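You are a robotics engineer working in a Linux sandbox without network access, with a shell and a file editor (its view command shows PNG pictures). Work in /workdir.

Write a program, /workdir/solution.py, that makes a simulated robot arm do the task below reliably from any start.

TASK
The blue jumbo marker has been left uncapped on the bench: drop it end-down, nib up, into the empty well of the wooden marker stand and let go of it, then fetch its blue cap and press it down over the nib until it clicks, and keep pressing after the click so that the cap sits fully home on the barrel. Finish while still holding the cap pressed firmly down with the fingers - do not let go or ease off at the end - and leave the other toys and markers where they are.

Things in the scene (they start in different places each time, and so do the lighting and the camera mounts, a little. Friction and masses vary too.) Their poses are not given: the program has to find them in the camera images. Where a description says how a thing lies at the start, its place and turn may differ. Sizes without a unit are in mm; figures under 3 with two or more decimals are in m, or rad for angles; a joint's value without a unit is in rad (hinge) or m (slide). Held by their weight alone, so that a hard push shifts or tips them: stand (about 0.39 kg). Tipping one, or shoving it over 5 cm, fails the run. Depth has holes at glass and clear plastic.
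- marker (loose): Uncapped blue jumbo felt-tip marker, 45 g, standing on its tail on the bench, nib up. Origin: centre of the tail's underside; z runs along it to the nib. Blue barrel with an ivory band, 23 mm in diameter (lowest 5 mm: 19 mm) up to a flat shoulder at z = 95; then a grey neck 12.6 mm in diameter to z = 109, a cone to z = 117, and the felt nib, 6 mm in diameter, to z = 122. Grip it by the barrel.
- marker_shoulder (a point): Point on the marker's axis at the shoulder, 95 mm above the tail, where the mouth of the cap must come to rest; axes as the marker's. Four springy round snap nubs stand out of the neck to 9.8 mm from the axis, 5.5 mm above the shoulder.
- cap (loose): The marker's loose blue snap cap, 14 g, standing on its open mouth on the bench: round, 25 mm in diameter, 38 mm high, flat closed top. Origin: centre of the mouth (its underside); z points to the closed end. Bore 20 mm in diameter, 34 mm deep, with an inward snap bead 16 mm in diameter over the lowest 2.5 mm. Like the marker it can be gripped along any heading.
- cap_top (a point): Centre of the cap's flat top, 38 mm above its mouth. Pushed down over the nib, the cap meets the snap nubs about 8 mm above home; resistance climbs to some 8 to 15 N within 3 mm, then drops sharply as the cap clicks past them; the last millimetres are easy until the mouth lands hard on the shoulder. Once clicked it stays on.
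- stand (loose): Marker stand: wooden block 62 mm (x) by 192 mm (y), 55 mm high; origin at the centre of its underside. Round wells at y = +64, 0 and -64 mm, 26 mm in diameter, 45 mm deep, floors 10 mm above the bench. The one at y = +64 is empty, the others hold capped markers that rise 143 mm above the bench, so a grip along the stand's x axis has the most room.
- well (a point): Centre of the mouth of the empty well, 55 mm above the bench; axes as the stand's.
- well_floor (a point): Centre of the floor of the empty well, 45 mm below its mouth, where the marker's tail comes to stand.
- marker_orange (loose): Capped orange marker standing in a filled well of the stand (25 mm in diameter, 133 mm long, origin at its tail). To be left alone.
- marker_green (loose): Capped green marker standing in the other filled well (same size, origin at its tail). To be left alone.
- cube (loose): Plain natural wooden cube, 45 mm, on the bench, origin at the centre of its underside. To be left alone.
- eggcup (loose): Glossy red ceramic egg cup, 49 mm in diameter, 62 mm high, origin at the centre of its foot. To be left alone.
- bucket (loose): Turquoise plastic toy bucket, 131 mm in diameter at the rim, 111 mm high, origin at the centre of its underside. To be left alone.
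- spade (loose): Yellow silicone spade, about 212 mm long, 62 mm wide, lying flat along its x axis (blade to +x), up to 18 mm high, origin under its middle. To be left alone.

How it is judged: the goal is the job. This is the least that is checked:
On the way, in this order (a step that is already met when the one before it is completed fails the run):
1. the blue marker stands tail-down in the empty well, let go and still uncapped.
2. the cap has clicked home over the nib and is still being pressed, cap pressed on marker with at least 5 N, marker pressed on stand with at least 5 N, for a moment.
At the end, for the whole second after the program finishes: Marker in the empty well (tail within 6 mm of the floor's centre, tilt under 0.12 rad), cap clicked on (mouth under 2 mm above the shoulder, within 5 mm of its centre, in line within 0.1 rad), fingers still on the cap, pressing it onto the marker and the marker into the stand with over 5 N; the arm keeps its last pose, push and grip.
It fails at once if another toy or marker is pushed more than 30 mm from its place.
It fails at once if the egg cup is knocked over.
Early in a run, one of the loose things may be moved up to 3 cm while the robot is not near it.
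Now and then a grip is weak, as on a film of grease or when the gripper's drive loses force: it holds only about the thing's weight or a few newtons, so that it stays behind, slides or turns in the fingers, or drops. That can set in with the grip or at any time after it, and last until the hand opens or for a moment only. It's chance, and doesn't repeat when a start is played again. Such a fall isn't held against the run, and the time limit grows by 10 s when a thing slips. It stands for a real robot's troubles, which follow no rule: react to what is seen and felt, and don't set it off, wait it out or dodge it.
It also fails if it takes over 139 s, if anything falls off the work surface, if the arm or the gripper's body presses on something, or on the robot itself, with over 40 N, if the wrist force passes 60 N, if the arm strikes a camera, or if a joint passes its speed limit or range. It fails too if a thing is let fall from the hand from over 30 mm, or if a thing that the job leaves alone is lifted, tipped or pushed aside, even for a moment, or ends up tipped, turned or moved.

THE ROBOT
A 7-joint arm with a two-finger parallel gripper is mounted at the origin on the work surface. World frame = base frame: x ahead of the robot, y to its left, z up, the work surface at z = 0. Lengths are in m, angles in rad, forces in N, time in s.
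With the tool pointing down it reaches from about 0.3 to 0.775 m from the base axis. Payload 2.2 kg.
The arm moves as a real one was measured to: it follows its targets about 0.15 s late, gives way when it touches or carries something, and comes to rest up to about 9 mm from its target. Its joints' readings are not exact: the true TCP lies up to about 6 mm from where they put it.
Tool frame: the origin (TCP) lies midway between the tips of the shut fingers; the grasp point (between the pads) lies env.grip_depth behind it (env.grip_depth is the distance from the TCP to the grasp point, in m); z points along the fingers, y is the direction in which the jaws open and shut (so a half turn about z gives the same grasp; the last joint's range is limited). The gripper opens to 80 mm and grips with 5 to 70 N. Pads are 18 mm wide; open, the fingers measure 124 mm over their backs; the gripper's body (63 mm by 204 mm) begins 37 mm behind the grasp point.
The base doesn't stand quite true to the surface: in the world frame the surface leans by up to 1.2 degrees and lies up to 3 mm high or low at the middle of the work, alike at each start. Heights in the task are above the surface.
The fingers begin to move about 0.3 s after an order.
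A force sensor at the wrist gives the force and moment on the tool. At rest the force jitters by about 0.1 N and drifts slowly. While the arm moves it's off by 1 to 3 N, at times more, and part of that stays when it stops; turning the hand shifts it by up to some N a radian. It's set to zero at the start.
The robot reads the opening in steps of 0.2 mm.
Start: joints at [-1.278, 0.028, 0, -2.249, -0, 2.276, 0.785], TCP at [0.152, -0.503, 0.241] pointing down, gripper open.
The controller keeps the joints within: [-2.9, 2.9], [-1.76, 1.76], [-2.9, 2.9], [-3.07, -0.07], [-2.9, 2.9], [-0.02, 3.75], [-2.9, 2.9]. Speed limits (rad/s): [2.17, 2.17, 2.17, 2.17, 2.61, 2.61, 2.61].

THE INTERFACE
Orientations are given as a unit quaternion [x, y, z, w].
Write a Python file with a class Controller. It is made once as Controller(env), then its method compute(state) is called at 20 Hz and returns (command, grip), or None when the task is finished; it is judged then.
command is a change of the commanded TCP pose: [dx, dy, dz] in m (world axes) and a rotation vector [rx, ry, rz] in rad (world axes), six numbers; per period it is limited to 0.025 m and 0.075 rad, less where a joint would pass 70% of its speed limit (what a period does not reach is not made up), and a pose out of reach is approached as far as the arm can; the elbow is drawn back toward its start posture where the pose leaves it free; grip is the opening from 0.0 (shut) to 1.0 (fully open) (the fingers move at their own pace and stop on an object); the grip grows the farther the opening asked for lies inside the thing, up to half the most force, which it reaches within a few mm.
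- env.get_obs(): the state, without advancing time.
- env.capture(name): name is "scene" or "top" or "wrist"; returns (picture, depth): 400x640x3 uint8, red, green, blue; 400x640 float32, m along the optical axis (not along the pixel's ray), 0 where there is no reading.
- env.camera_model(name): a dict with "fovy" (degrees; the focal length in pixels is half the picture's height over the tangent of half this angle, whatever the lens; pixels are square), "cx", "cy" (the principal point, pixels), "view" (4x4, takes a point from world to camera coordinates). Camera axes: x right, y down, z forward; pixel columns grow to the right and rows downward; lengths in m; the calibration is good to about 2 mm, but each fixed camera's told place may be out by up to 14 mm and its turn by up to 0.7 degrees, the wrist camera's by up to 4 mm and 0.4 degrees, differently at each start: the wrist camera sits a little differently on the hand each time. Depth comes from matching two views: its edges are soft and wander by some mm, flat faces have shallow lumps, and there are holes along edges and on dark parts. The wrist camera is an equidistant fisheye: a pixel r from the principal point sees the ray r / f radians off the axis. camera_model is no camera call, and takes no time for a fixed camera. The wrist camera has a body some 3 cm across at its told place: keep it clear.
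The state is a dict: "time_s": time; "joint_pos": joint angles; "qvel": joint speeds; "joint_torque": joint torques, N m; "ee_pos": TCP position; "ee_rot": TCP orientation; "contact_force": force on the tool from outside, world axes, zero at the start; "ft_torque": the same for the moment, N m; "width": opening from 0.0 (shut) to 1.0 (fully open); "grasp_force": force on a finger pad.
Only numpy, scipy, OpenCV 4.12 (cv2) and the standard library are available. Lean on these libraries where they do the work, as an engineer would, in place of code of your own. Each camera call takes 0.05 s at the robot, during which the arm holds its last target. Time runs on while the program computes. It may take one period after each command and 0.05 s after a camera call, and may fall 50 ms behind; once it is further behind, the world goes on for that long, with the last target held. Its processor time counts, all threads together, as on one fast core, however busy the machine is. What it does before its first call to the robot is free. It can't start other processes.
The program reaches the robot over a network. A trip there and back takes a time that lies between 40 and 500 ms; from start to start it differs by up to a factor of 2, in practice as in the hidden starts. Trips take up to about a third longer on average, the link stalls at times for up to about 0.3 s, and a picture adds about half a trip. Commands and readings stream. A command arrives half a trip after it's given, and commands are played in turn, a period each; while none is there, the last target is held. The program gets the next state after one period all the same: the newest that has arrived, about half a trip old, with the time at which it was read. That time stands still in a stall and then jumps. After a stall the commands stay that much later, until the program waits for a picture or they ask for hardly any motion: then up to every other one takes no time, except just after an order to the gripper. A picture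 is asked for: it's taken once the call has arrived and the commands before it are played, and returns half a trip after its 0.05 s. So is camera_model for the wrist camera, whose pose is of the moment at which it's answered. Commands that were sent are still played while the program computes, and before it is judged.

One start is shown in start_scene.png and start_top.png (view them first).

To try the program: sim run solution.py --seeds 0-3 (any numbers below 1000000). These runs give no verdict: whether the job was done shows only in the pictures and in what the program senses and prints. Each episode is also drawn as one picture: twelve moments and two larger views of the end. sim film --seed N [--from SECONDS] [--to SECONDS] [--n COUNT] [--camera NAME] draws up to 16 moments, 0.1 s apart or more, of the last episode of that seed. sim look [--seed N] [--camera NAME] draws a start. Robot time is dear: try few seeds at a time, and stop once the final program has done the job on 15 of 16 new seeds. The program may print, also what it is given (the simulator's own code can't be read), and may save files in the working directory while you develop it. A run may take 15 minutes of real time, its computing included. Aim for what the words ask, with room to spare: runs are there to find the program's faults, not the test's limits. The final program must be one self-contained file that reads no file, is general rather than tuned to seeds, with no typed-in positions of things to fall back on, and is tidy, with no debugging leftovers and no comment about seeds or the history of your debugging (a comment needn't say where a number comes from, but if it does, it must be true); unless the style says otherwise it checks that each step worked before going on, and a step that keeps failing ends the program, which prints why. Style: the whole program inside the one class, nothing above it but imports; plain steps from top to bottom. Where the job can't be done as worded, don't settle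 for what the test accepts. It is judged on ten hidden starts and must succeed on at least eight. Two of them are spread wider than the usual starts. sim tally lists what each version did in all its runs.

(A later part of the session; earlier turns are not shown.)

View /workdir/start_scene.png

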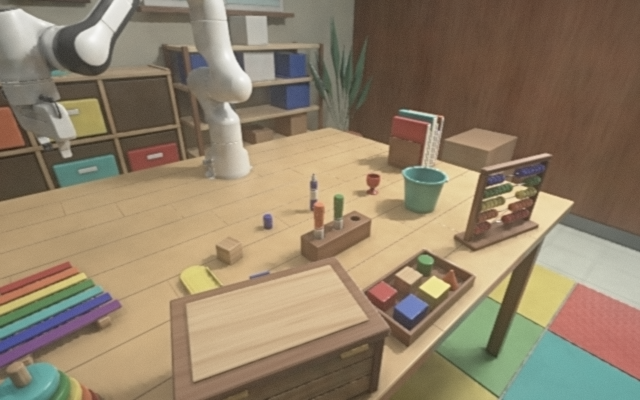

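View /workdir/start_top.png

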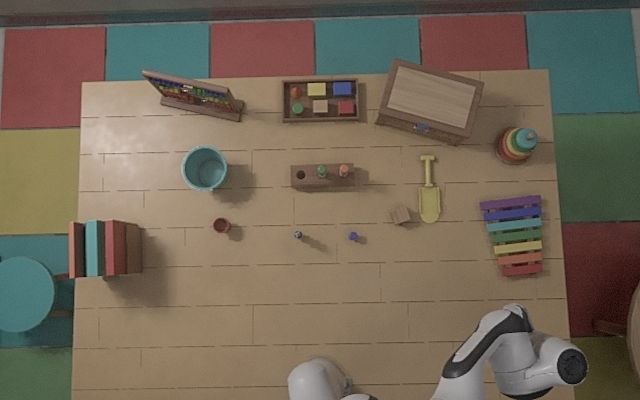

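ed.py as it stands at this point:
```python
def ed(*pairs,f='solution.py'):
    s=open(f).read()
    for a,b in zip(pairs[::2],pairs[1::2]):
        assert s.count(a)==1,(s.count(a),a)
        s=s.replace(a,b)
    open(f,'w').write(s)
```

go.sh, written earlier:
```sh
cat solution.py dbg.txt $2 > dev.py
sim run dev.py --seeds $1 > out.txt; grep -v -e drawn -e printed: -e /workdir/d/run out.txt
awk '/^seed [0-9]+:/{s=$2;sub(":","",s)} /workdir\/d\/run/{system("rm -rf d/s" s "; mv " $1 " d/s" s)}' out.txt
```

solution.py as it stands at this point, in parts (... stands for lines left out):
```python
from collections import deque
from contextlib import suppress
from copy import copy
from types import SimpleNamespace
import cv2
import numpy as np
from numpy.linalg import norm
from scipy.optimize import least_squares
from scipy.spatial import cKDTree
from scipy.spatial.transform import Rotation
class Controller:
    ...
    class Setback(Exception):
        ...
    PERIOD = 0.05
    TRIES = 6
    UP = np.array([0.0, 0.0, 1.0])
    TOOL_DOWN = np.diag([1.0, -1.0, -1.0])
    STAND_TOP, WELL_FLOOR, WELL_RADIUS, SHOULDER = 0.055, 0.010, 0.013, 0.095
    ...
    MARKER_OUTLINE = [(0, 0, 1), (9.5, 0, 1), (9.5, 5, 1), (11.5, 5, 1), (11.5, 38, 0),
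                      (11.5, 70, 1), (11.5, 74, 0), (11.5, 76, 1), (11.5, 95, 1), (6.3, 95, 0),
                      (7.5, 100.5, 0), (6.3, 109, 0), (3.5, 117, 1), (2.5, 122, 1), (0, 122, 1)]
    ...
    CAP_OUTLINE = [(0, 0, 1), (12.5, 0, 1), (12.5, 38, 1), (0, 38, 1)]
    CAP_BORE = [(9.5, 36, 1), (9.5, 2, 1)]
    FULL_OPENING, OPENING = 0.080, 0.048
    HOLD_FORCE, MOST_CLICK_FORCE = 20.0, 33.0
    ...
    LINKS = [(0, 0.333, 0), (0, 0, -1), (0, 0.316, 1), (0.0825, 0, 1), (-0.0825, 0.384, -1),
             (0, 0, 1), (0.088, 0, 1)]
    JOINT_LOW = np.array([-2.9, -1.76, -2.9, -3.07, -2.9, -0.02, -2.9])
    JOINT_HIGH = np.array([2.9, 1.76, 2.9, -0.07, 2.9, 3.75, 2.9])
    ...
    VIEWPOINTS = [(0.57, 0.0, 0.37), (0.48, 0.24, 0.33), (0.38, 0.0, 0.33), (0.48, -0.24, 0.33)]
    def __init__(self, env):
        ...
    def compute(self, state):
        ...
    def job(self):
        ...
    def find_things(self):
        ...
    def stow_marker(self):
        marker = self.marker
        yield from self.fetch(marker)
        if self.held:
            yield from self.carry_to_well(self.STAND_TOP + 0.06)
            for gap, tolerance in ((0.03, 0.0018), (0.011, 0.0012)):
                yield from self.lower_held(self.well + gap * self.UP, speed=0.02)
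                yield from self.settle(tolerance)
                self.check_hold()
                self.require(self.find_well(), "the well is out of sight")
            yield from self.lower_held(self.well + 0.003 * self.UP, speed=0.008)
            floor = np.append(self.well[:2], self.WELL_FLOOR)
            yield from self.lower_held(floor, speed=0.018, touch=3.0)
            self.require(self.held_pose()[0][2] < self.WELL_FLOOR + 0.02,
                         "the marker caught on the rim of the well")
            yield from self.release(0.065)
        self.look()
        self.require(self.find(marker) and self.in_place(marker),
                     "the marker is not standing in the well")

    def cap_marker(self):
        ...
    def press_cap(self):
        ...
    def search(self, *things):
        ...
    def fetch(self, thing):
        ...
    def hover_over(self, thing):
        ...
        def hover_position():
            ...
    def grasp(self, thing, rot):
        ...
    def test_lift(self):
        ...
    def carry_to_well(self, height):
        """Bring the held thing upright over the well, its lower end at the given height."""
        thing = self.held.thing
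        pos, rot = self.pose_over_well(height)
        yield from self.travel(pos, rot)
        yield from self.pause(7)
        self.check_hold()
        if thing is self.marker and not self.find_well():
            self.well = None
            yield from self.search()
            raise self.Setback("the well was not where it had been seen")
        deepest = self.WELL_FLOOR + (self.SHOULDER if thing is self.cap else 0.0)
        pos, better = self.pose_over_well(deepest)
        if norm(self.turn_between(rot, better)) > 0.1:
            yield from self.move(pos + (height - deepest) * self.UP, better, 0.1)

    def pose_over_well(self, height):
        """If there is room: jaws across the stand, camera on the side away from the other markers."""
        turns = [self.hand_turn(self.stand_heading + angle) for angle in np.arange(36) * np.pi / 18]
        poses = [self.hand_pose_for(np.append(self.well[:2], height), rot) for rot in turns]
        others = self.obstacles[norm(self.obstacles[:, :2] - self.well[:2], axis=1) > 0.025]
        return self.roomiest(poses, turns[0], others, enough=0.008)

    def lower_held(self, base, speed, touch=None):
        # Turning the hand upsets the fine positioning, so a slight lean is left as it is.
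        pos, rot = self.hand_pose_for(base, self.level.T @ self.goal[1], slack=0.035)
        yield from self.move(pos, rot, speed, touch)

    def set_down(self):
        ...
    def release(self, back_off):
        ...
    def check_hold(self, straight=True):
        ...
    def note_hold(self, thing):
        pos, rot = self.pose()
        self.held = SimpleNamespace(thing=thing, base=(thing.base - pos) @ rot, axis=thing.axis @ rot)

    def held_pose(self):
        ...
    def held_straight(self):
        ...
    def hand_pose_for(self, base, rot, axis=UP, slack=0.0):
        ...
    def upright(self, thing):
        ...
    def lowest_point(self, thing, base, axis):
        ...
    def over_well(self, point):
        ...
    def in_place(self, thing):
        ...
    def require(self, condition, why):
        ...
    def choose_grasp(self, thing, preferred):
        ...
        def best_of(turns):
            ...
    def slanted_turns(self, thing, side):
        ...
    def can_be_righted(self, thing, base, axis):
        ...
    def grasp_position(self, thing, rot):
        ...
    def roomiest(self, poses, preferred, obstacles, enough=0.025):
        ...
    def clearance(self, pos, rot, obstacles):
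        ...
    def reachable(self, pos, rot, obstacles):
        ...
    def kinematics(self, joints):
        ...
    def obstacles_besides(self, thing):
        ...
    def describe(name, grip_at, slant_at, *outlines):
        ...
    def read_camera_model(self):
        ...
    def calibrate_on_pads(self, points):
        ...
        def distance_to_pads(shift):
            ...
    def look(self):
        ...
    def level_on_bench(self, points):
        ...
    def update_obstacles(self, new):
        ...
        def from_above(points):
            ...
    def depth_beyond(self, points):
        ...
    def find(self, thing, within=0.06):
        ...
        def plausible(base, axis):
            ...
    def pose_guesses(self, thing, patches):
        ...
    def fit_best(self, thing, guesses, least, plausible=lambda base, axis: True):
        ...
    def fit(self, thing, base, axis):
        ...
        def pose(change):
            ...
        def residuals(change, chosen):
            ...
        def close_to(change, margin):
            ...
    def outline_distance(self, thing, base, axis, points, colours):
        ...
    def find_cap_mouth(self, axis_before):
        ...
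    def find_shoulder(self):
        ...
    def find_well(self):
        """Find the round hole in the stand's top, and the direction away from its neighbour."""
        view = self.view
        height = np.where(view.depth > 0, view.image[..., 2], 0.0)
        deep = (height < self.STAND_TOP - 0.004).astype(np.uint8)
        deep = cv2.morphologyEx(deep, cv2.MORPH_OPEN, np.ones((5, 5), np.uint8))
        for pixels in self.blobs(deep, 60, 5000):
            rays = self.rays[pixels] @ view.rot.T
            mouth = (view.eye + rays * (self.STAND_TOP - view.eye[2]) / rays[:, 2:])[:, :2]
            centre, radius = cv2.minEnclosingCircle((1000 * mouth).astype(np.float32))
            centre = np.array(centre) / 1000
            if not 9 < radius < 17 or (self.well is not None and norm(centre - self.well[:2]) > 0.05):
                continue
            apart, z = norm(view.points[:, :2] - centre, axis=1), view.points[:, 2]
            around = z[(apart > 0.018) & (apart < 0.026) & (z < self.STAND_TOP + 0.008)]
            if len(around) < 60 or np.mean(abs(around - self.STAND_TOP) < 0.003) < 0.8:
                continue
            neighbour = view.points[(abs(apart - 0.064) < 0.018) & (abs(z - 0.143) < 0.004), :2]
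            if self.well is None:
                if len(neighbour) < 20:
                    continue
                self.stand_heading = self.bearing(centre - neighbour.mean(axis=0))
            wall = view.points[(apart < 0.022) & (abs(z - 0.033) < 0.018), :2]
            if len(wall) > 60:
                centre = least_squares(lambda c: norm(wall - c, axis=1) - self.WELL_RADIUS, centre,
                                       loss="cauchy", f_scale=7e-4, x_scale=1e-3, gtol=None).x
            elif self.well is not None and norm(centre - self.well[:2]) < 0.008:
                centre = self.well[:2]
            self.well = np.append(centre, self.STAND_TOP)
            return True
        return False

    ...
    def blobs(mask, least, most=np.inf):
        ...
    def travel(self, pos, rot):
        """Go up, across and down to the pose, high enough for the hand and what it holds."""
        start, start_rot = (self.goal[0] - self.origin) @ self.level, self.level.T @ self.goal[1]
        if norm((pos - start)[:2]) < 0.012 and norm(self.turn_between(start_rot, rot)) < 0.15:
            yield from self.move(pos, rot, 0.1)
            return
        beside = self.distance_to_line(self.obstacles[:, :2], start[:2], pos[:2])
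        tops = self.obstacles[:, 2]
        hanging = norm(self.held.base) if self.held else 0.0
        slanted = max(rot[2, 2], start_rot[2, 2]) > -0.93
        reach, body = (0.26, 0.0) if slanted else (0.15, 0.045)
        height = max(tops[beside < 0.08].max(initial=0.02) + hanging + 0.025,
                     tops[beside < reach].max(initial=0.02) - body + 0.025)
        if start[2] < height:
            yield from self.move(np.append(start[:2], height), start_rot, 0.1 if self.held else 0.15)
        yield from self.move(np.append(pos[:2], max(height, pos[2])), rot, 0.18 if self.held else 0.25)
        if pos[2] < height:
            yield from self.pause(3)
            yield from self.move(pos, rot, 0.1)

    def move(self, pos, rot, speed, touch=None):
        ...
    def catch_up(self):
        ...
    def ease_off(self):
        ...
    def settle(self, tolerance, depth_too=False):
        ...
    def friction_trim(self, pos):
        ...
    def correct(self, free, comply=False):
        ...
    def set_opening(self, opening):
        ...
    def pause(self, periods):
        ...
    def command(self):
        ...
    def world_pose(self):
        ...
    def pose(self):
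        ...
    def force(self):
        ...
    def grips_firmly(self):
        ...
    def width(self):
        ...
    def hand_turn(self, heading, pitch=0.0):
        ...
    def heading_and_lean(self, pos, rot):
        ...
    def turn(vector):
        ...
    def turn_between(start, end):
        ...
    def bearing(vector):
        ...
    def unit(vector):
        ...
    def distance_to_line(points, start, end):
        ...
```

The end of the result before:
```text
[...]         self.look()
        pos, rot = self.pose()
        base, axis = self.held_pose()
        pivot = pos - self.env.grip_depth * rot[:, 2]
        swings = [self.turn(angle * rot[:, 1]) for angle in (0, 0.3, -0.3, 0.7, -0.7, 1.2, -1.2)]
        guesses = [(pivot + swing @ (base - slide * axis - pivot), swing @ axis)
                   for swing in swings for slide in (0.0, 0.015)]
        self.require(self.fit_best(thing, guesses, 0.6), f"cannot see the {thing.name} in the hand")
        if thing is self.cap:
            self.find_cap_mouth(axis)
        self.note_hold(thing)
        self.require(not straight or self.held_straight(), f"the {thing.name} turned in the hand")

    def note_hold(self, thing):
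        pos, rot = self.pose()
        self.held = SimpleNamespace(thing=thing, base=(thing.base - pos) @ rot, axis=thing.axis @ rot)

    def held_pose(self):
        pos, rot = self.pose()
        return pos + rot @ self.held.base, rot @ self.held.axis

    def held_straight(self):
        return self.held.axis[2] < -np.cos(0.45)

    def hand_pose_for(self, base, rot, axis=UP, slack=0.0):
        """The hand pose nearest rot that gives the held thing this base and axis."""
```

```bash
cd /workdir; python3 - <<'E'
from ed import ed
ed("""            yield from self.lower_held(floor, speed=0.018, touch=3.0)
""","""            if (yield from self.lower_held(floor, speed=0.018, touch=3.0)):
                self.check_hold()
""","        yield from self.move(pos, rot, speed, touch)\n","        return (yield from self.move(pos, rot, speed, touch))\n",
"""        pos, rot = self.pose_over_well(height)
""","""        if self.well is None:
            yield from self.search()
        pos, rot = self.pose_over_well(height)
""","""            self.well = None
            yield from self.search()
""","""            self.well = None
""",
"If there is room: jaws across the stand, camera on the side away from the other markers.","If there is room: jaws across the stand, camera turned away from the other markers.",
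"base=(thing.base - pos) @ rot, axis=","base=(thing.base - pos) @ rot,\n                                    axis=")
E
awk 'length>100{print NR": "$0}' solution.py
```

```text
516:             return np.max([abs(x) - 0.009, self.width() / 2 - abs(y), abs(z + 0.009) - 0.009], axis=0)
660:         """Fit the thing's outline to the view; return a score from 0 to 1, the base and the axis."""
751:             if not 9 < radius < 17 or (self.well is not None and norm(centre - self.well[:2]) > 0.05):
797:             yield from self.move(np.append(start[:2], height), start_rot, 0.1 if self.held else 0.15)
798:         yield from self.move(np.append(pos[:2], max(height, pos[2])), rot, 0.18 if self.held else 0.25)
822:             self.goal = start + share * (end - start), self.turn([*lean, 0]) @ self.hand_turn(heading)
836:         astray = norm(pos - self.sent[0]) > 0.016 or norm(self.turn_between(rot, self.sent[1])) > 0.08
892:             if abs(self.width() - opening) < 0.002 or (not opening and self.state["grasp_force"] > 10):
934:         """The hand pointing down with its camera toward heading; a positive pitch dips the camera."""
938:         """Split a hand turn into a heading, unwrapped as the last joint turns, and a lean (x, y)."""
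```

```bash
cd /workdir; python3 - <<'E'
from ed import ed
ed("            return np.max([abs(x) - 0.009, self.width() / 2 - abs(y), abs(z + 0.009) - 0.009], axis=0)",
"            faces = abs(x) - 0.009, self.width() / 2 - abs(y), abs(z + 0.009) - 0.009\n            return np.max(faces, axis=0)",
"return a score from 0 to 1, the base and the axis.","return a score (0 to 1), the base and the axis.",
"            if not 9 < radius < 17 or (self.well is not None and norm(centre - self.well[:2]) > 0.05):",
"            elsewhere = self.well is not None and norm(centre - self.well[:2]) > 0.05\n            if elsewhere or not 9 < radius < 17:",
"        if start[2] < height:\n","        rising, crossing = (0.1, 0.18) if self.held else (0.15, 0.25)\n        if start[2] < height:\n",
"0.1 if self.held else 0.15)","rising)","0.18 if self.held else 0.25)","crossing)",
"start + share * (end - start), self.turn([*lean, 0]) @ self.hand_turn(heading)","(start + share * (end - start),\n                         self.turn([*lean, 0]) @ self.hand_turn(heading))",
"""        astray = norm(pos - self.sent[0]) > 0.016 or norm(self.turn_between(rot, self.sent[1])) > 0.08
        if astray and""","""        shift, turn = pos - self.sent[0], self.turn_between(rot, self.sent[1])
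        if (norm(shift) > 0.016 or norm(turn) > 0.08) and""",
"""            if abs(self.width() - opening) < 0.002 or (not opening and self.state["grasp_force"] > 10):""",
"""            pressing = opening == 0 and self.state["grasp_force"] > 10
            if pressing or abs(self.width() - opening) < 0.002:""",
"The hand pointing down with its camera toward heading;","The hand pointing down, camera toward heading;",
"Split a hand turn into a heading, unwrapped as the last joint turns, and a lean (x, y).","Split a hand turn into a heading, unwrapped like the last joint, and a lean (x, y).")
E
md5sum solution.py; sim run solution.py --seeds 1000-1007 | grep -v printed: | tee f1.txt
```

```text
488c0c7b3efe06949820bb85c68ce3c5  solution.py
seed 1000: ran (64.56 s, 1.58 s of it while the program computed)
  peaks (forces smoothed over 0.04 s; joint_speed as a share of its limit): {'wrist_N': 21.02, 'joint_speed': 0.4}
    11.2 s, stow_marker: the marker has moved
    Done: the cap is home and held down with 21 N.
seed 1001: ran (75.28 s, 0.83 s of it while the program computed)
  peaks (forces smoothed over 0.04 s; joint_speed as a share of its limit): {'wrist_N': 20.55, 'joint_speed': 0.37}
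    48.2 s, cap_marker: the grip on the cap is too weak
    Done: the cap is home and held down with 21 N.
seed 1002: ran (68.12 s, 0.92 s of it while the program computed)
  peaks (forces smoothed over 0.04 s; joint_speed as a share of its limit): {'wrist_N': 21.07, 'joint_speed': 0.47}
    Done: the cap is home and held down with 21 N.
seed 1003: ran (62.25 s, 0.97 s of it while the program computed)
  peaks (forces smoothed over 0.04 s; joint_speed as a share of its limit): {'wrist_N': 20.26, 'joint_speed': 0.37}
    Done: the cap is home and held down with 21 N.
seed 1004: ran (65.09 s, 0.99 s of it while the program computed)
  peaks (forces smoothed over 0.04 s; joint_speed as a share of its limit): {'wrist_N': 21.0, 'joint_speed': 0.44}
    Done: the cap is home and held down with 21 N.
seed 1005: ran (62.24 s, 0.82 s of it while the program computed)
  peaks (forces smoothed over 0.04 s; joint_speed as a share of its limit): {'wrist_N': 20.26, 'joint_speed': 0.45}
    Done: the cap is home and held down with 20 N.
seed 1006: ran (81.56 s, 1.18 s of it while the program computed)
  peaks (forces smoothed over 0.04 s; joint_speed as a share of its limit): {'wrist_N': 19.89, 'joint_speed': 0.45}
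    22.1 s, stow_marker: the grip on the marker is too weak
    Done: the cap is home and held down with 20 N.
seed 1007: ran (65.99 s, 0.93 s of it while the program computed)
  peaks (forces smoothed over 0.04 s; joint_speed as a share of its limit): {'wrist_N': 22.09, 'joint_speed': 0.37}
    Done: the cap is home and held down with 22 N.
seed 1000 drawn, picture: /workdir/pics/film_58_1000.png
seed 1001 drawn, picture: /workdir/pics/film_58_1001.png
seed 1002 drawn, picture: /workdir/pics/film_58_1002.png
seed 1003 drawn, picture: /workdir/pics/film_58_1003.png
seed 1004 drawn, picture: /workdir/pics/film_58_1004.png
seed 1005 drawn, picture: /workdir/pics/film_58_1005.png
seed 1006 drawn, picture: /workdir/pics/film_58_1006.png
seed 1007 drawn, picture: /workdir/pics/film_58_1007.png
8 run
```

```bash
cd /workdir; sim run solution.py --seeds 1008-1015 | grep -v printed: | tee f2.txt | grep -v drawn; cat > ends.py <<'E'
import cv2,numpy as np,re,subprocess
T=[];U=[]
for sd,f in re.findall(r'seed (\d+) drawn, picture: (\S+)',open('f1.txt').read()+open('f2.txt').read()):
    m=cv2.imread(f)
    a=cv2.resize(m[60:200,60:260],(280,196));b=cv2.resize(m[510:650,960:1160],(280,196))
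    T.append(cv2.putText(np.hstack([cv2.resize(m[790:1050,205:355],(226,392)),np.vstack([a,b])]),sd,(5,25),0,.8,(255,255,255),2))
cv2.imwrite('v0.png',np.vstack([np.hstack(T[i:i+4]) for i in range(0,16,4)]))
E
python3 ends.py
```

View /workdir/v0.png

```text
seed 1008: ran (63.38 s, 0.89 s of it while the program computed)
  peaks (forces smoothed over 0.04 s; joint_speed as a share of its limit): {'wrist_N': 22.7, 'joint_speed': 0.56}
    Done: the cap is home and held down with 23 N.
seed 1009: ran (60.47 s, 0.79 s of it while the program computed)
  peaks (forces smoothed over 0.04 s; joint_speed as a share of its limit): {'wrist_N': 21.63, 'joint_speed': 0.44}
    Done: the cap is home and held down with 21 N.
seed 1010: ran (63.35 s, 0.93 s of it while the program computed)
  peaks (forces smoothed over 0.04 s; joint_speed as a share of its limit): {'wrist_N': 23.12, 'joint_speed': 0.46}
    Done: the cap is home and held down with 23 N.
seed 1011: ran (60.98 s, 0.82 s of it while the program computed)
  peaks (forces smoothed over 0.04 s; joint_speed as a share of its limit): {'wrist_N': 20.38, 'joint_speed': 0.58}
    Done: the cap is home and held down with 21 N.
seed 1012: ran (62.31 s, 0.88 s of it while the program computed)
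  peaks (forces smoothed over 0.04 s; joint_speed as a share of its limit): {'wrist_N': 22.59, 'joint_speed': 0.46}
    Done: the cap is home and held down with 22 N.
seed 1013: ran (57.8 s, 0.92 s of it while the program computed)
  peaks (forces smoothed over 0.04 s; joint_speed as a share of its limit): {'wrist_N': 21.32, 'joint_speed': 0.59}
    Done: the cap is home and held down with 21 N.
seed 1014: ran (64.01 s, 0.96 s of it while the program computed)
  peaks (forces smoothed over 0.04 s; joint_speed as a share of its limit): {'wrist_N': 20.17, 'joint_speed': 0.46}
    Done: the cap is home and held down with 21 N.
seed 1015: ran (57.38 s, 0.82 s of it while the program computed)
  peaks (forces smoothed over 0.04 s; joint_speed as a share of its limit): {'wrist_N': 19.52, 'joint_speed': 0.44}
    Done: the cap is home and held down with 19 N.
8 run
```

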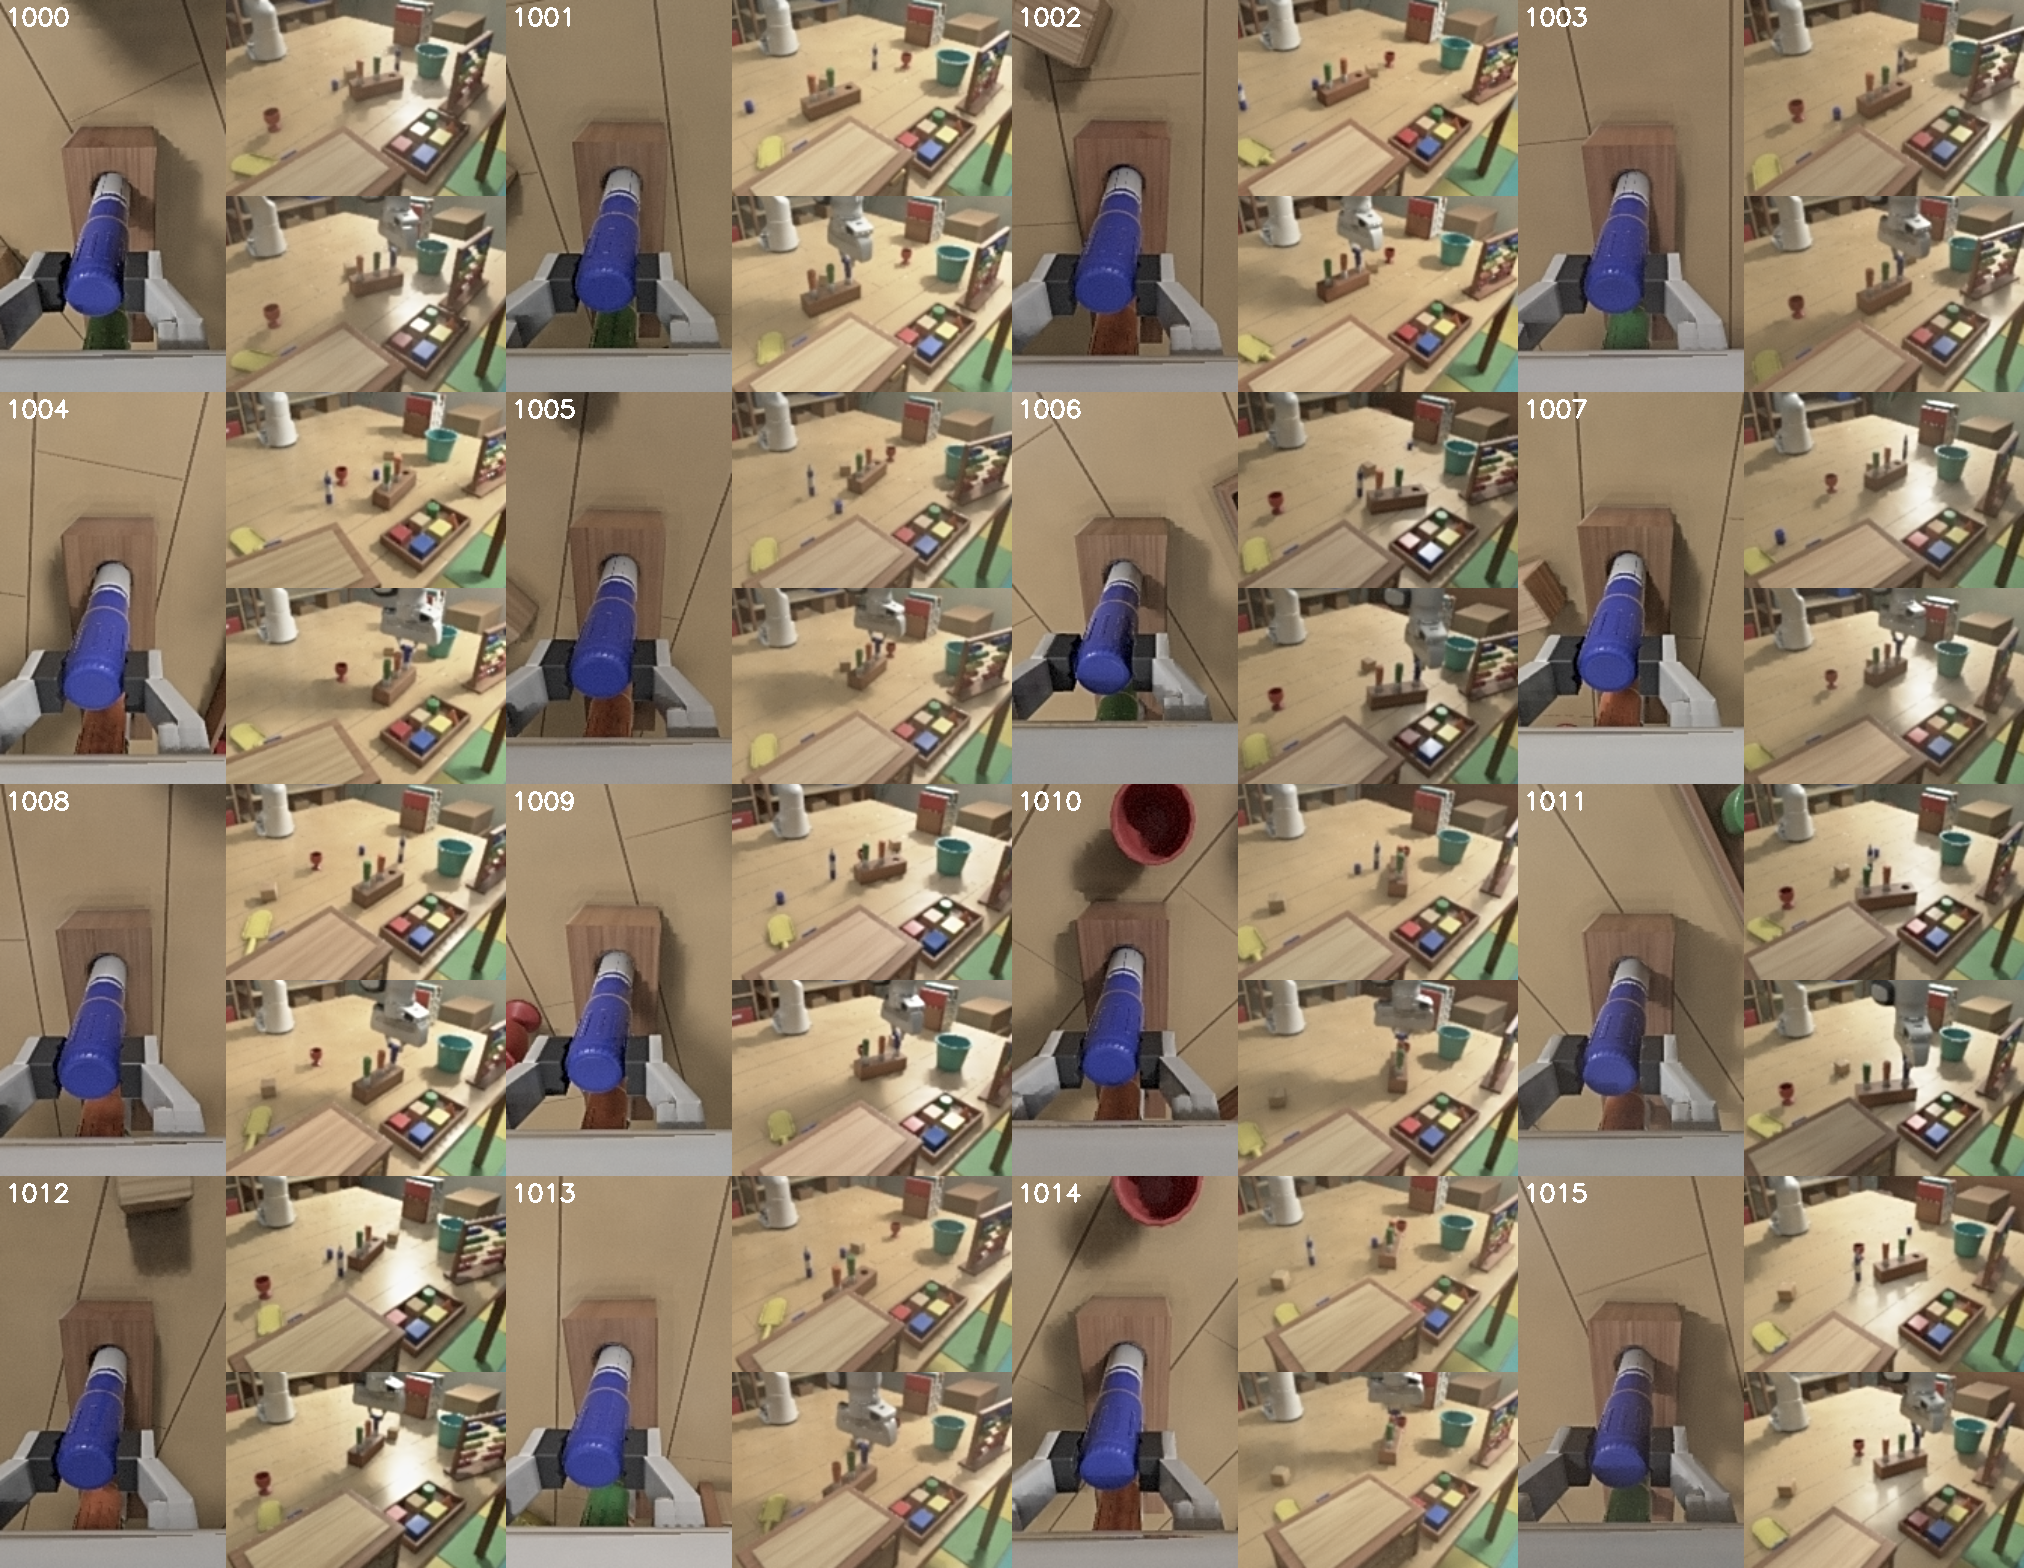

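```bash
cd /workdir; md5sum solution.py; sim tally | tail -30; grep -nE "seed|open\(|pickle" solution.py; mkdir -p dev; mv d probe*.py dev.py a.py b.py c.py t.py u.py v.py rp.py sh.py ed.py ends.py go.sh *.txt o2 m.png v0.png v1.png dev/; ls
```

```text
488c0c7b3efe06949820bb85c68ce3c5  solution.py
versions 1-10: 23 runs
version 11, dev.py: 2 runs, on seeds 12-13; peak wrist force 3 N, highest fall 103 mm, largest shift of a thing to be left alone 0 mm
version 12, dev.py: 2 runs, on seeds 14-15; peak wrist force 23 N, highest fall 132 mm, largest shift of a thing to be left alone 0 mm
version 13, dev.py: 2 runs, on seeds 12-13; peak wrist force 4 N, highest fall 115 mm, largest shift of a thing to be left alone 0 mm
version 14, dev.py: 1 runs, on seeds 18; peak wrist force 3 N, highest fall 0 mm, largest shift of a thing to be left alone 0 mm
version 15, dev.py: 2 runs, on seeds 12-13; peak wrist force 24 N, highest fall 128 mm, largest shift of a thing to be left alone 1 mm
version 16, dev.py: 2 runs, on seeds 17-18; peak wrist force 24 N, highest fall 0 mm, largest shift of a thing to be left alone 0 mm
version 17, dev.py: 8 runs, on seeds 16-23; peak wrist force 32 N, highest fall 0 mm, largest shift of a thing to be left alone 0 mm
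version 18, dev.py: 2 runs, on seeds 17-18; peak wrist force 30 N, highest fall 0 mm, largest shift of a thing to be left alone 0 mm
version 19, dev.py: 2 runs, on seeds 24-25; peak wrist force 4 N, highest fall 129 mm, largest shift of a thing to be left alone 0 mm
version 20, dev.py: 2 runs, on seeds 26-27; peak wrist force 21 N, highest fall 149 mm, largest shift of a thing to be left alone 0 mm
version 21, dev.py: 2 runs, on seeds 24-25; peak wrist force 22 N, highest fall 129 mm, largest shift of a thing to be left alone 0 mm
version 22, solution.py as it stands: 16 runs, on seeds 1000-1015; peak wrist force 23 N, highest fall 0 mm, largest shift of a thing to be left alone 0 mm
dev
pics
solution.py
start_scene.png
start_top.png
```

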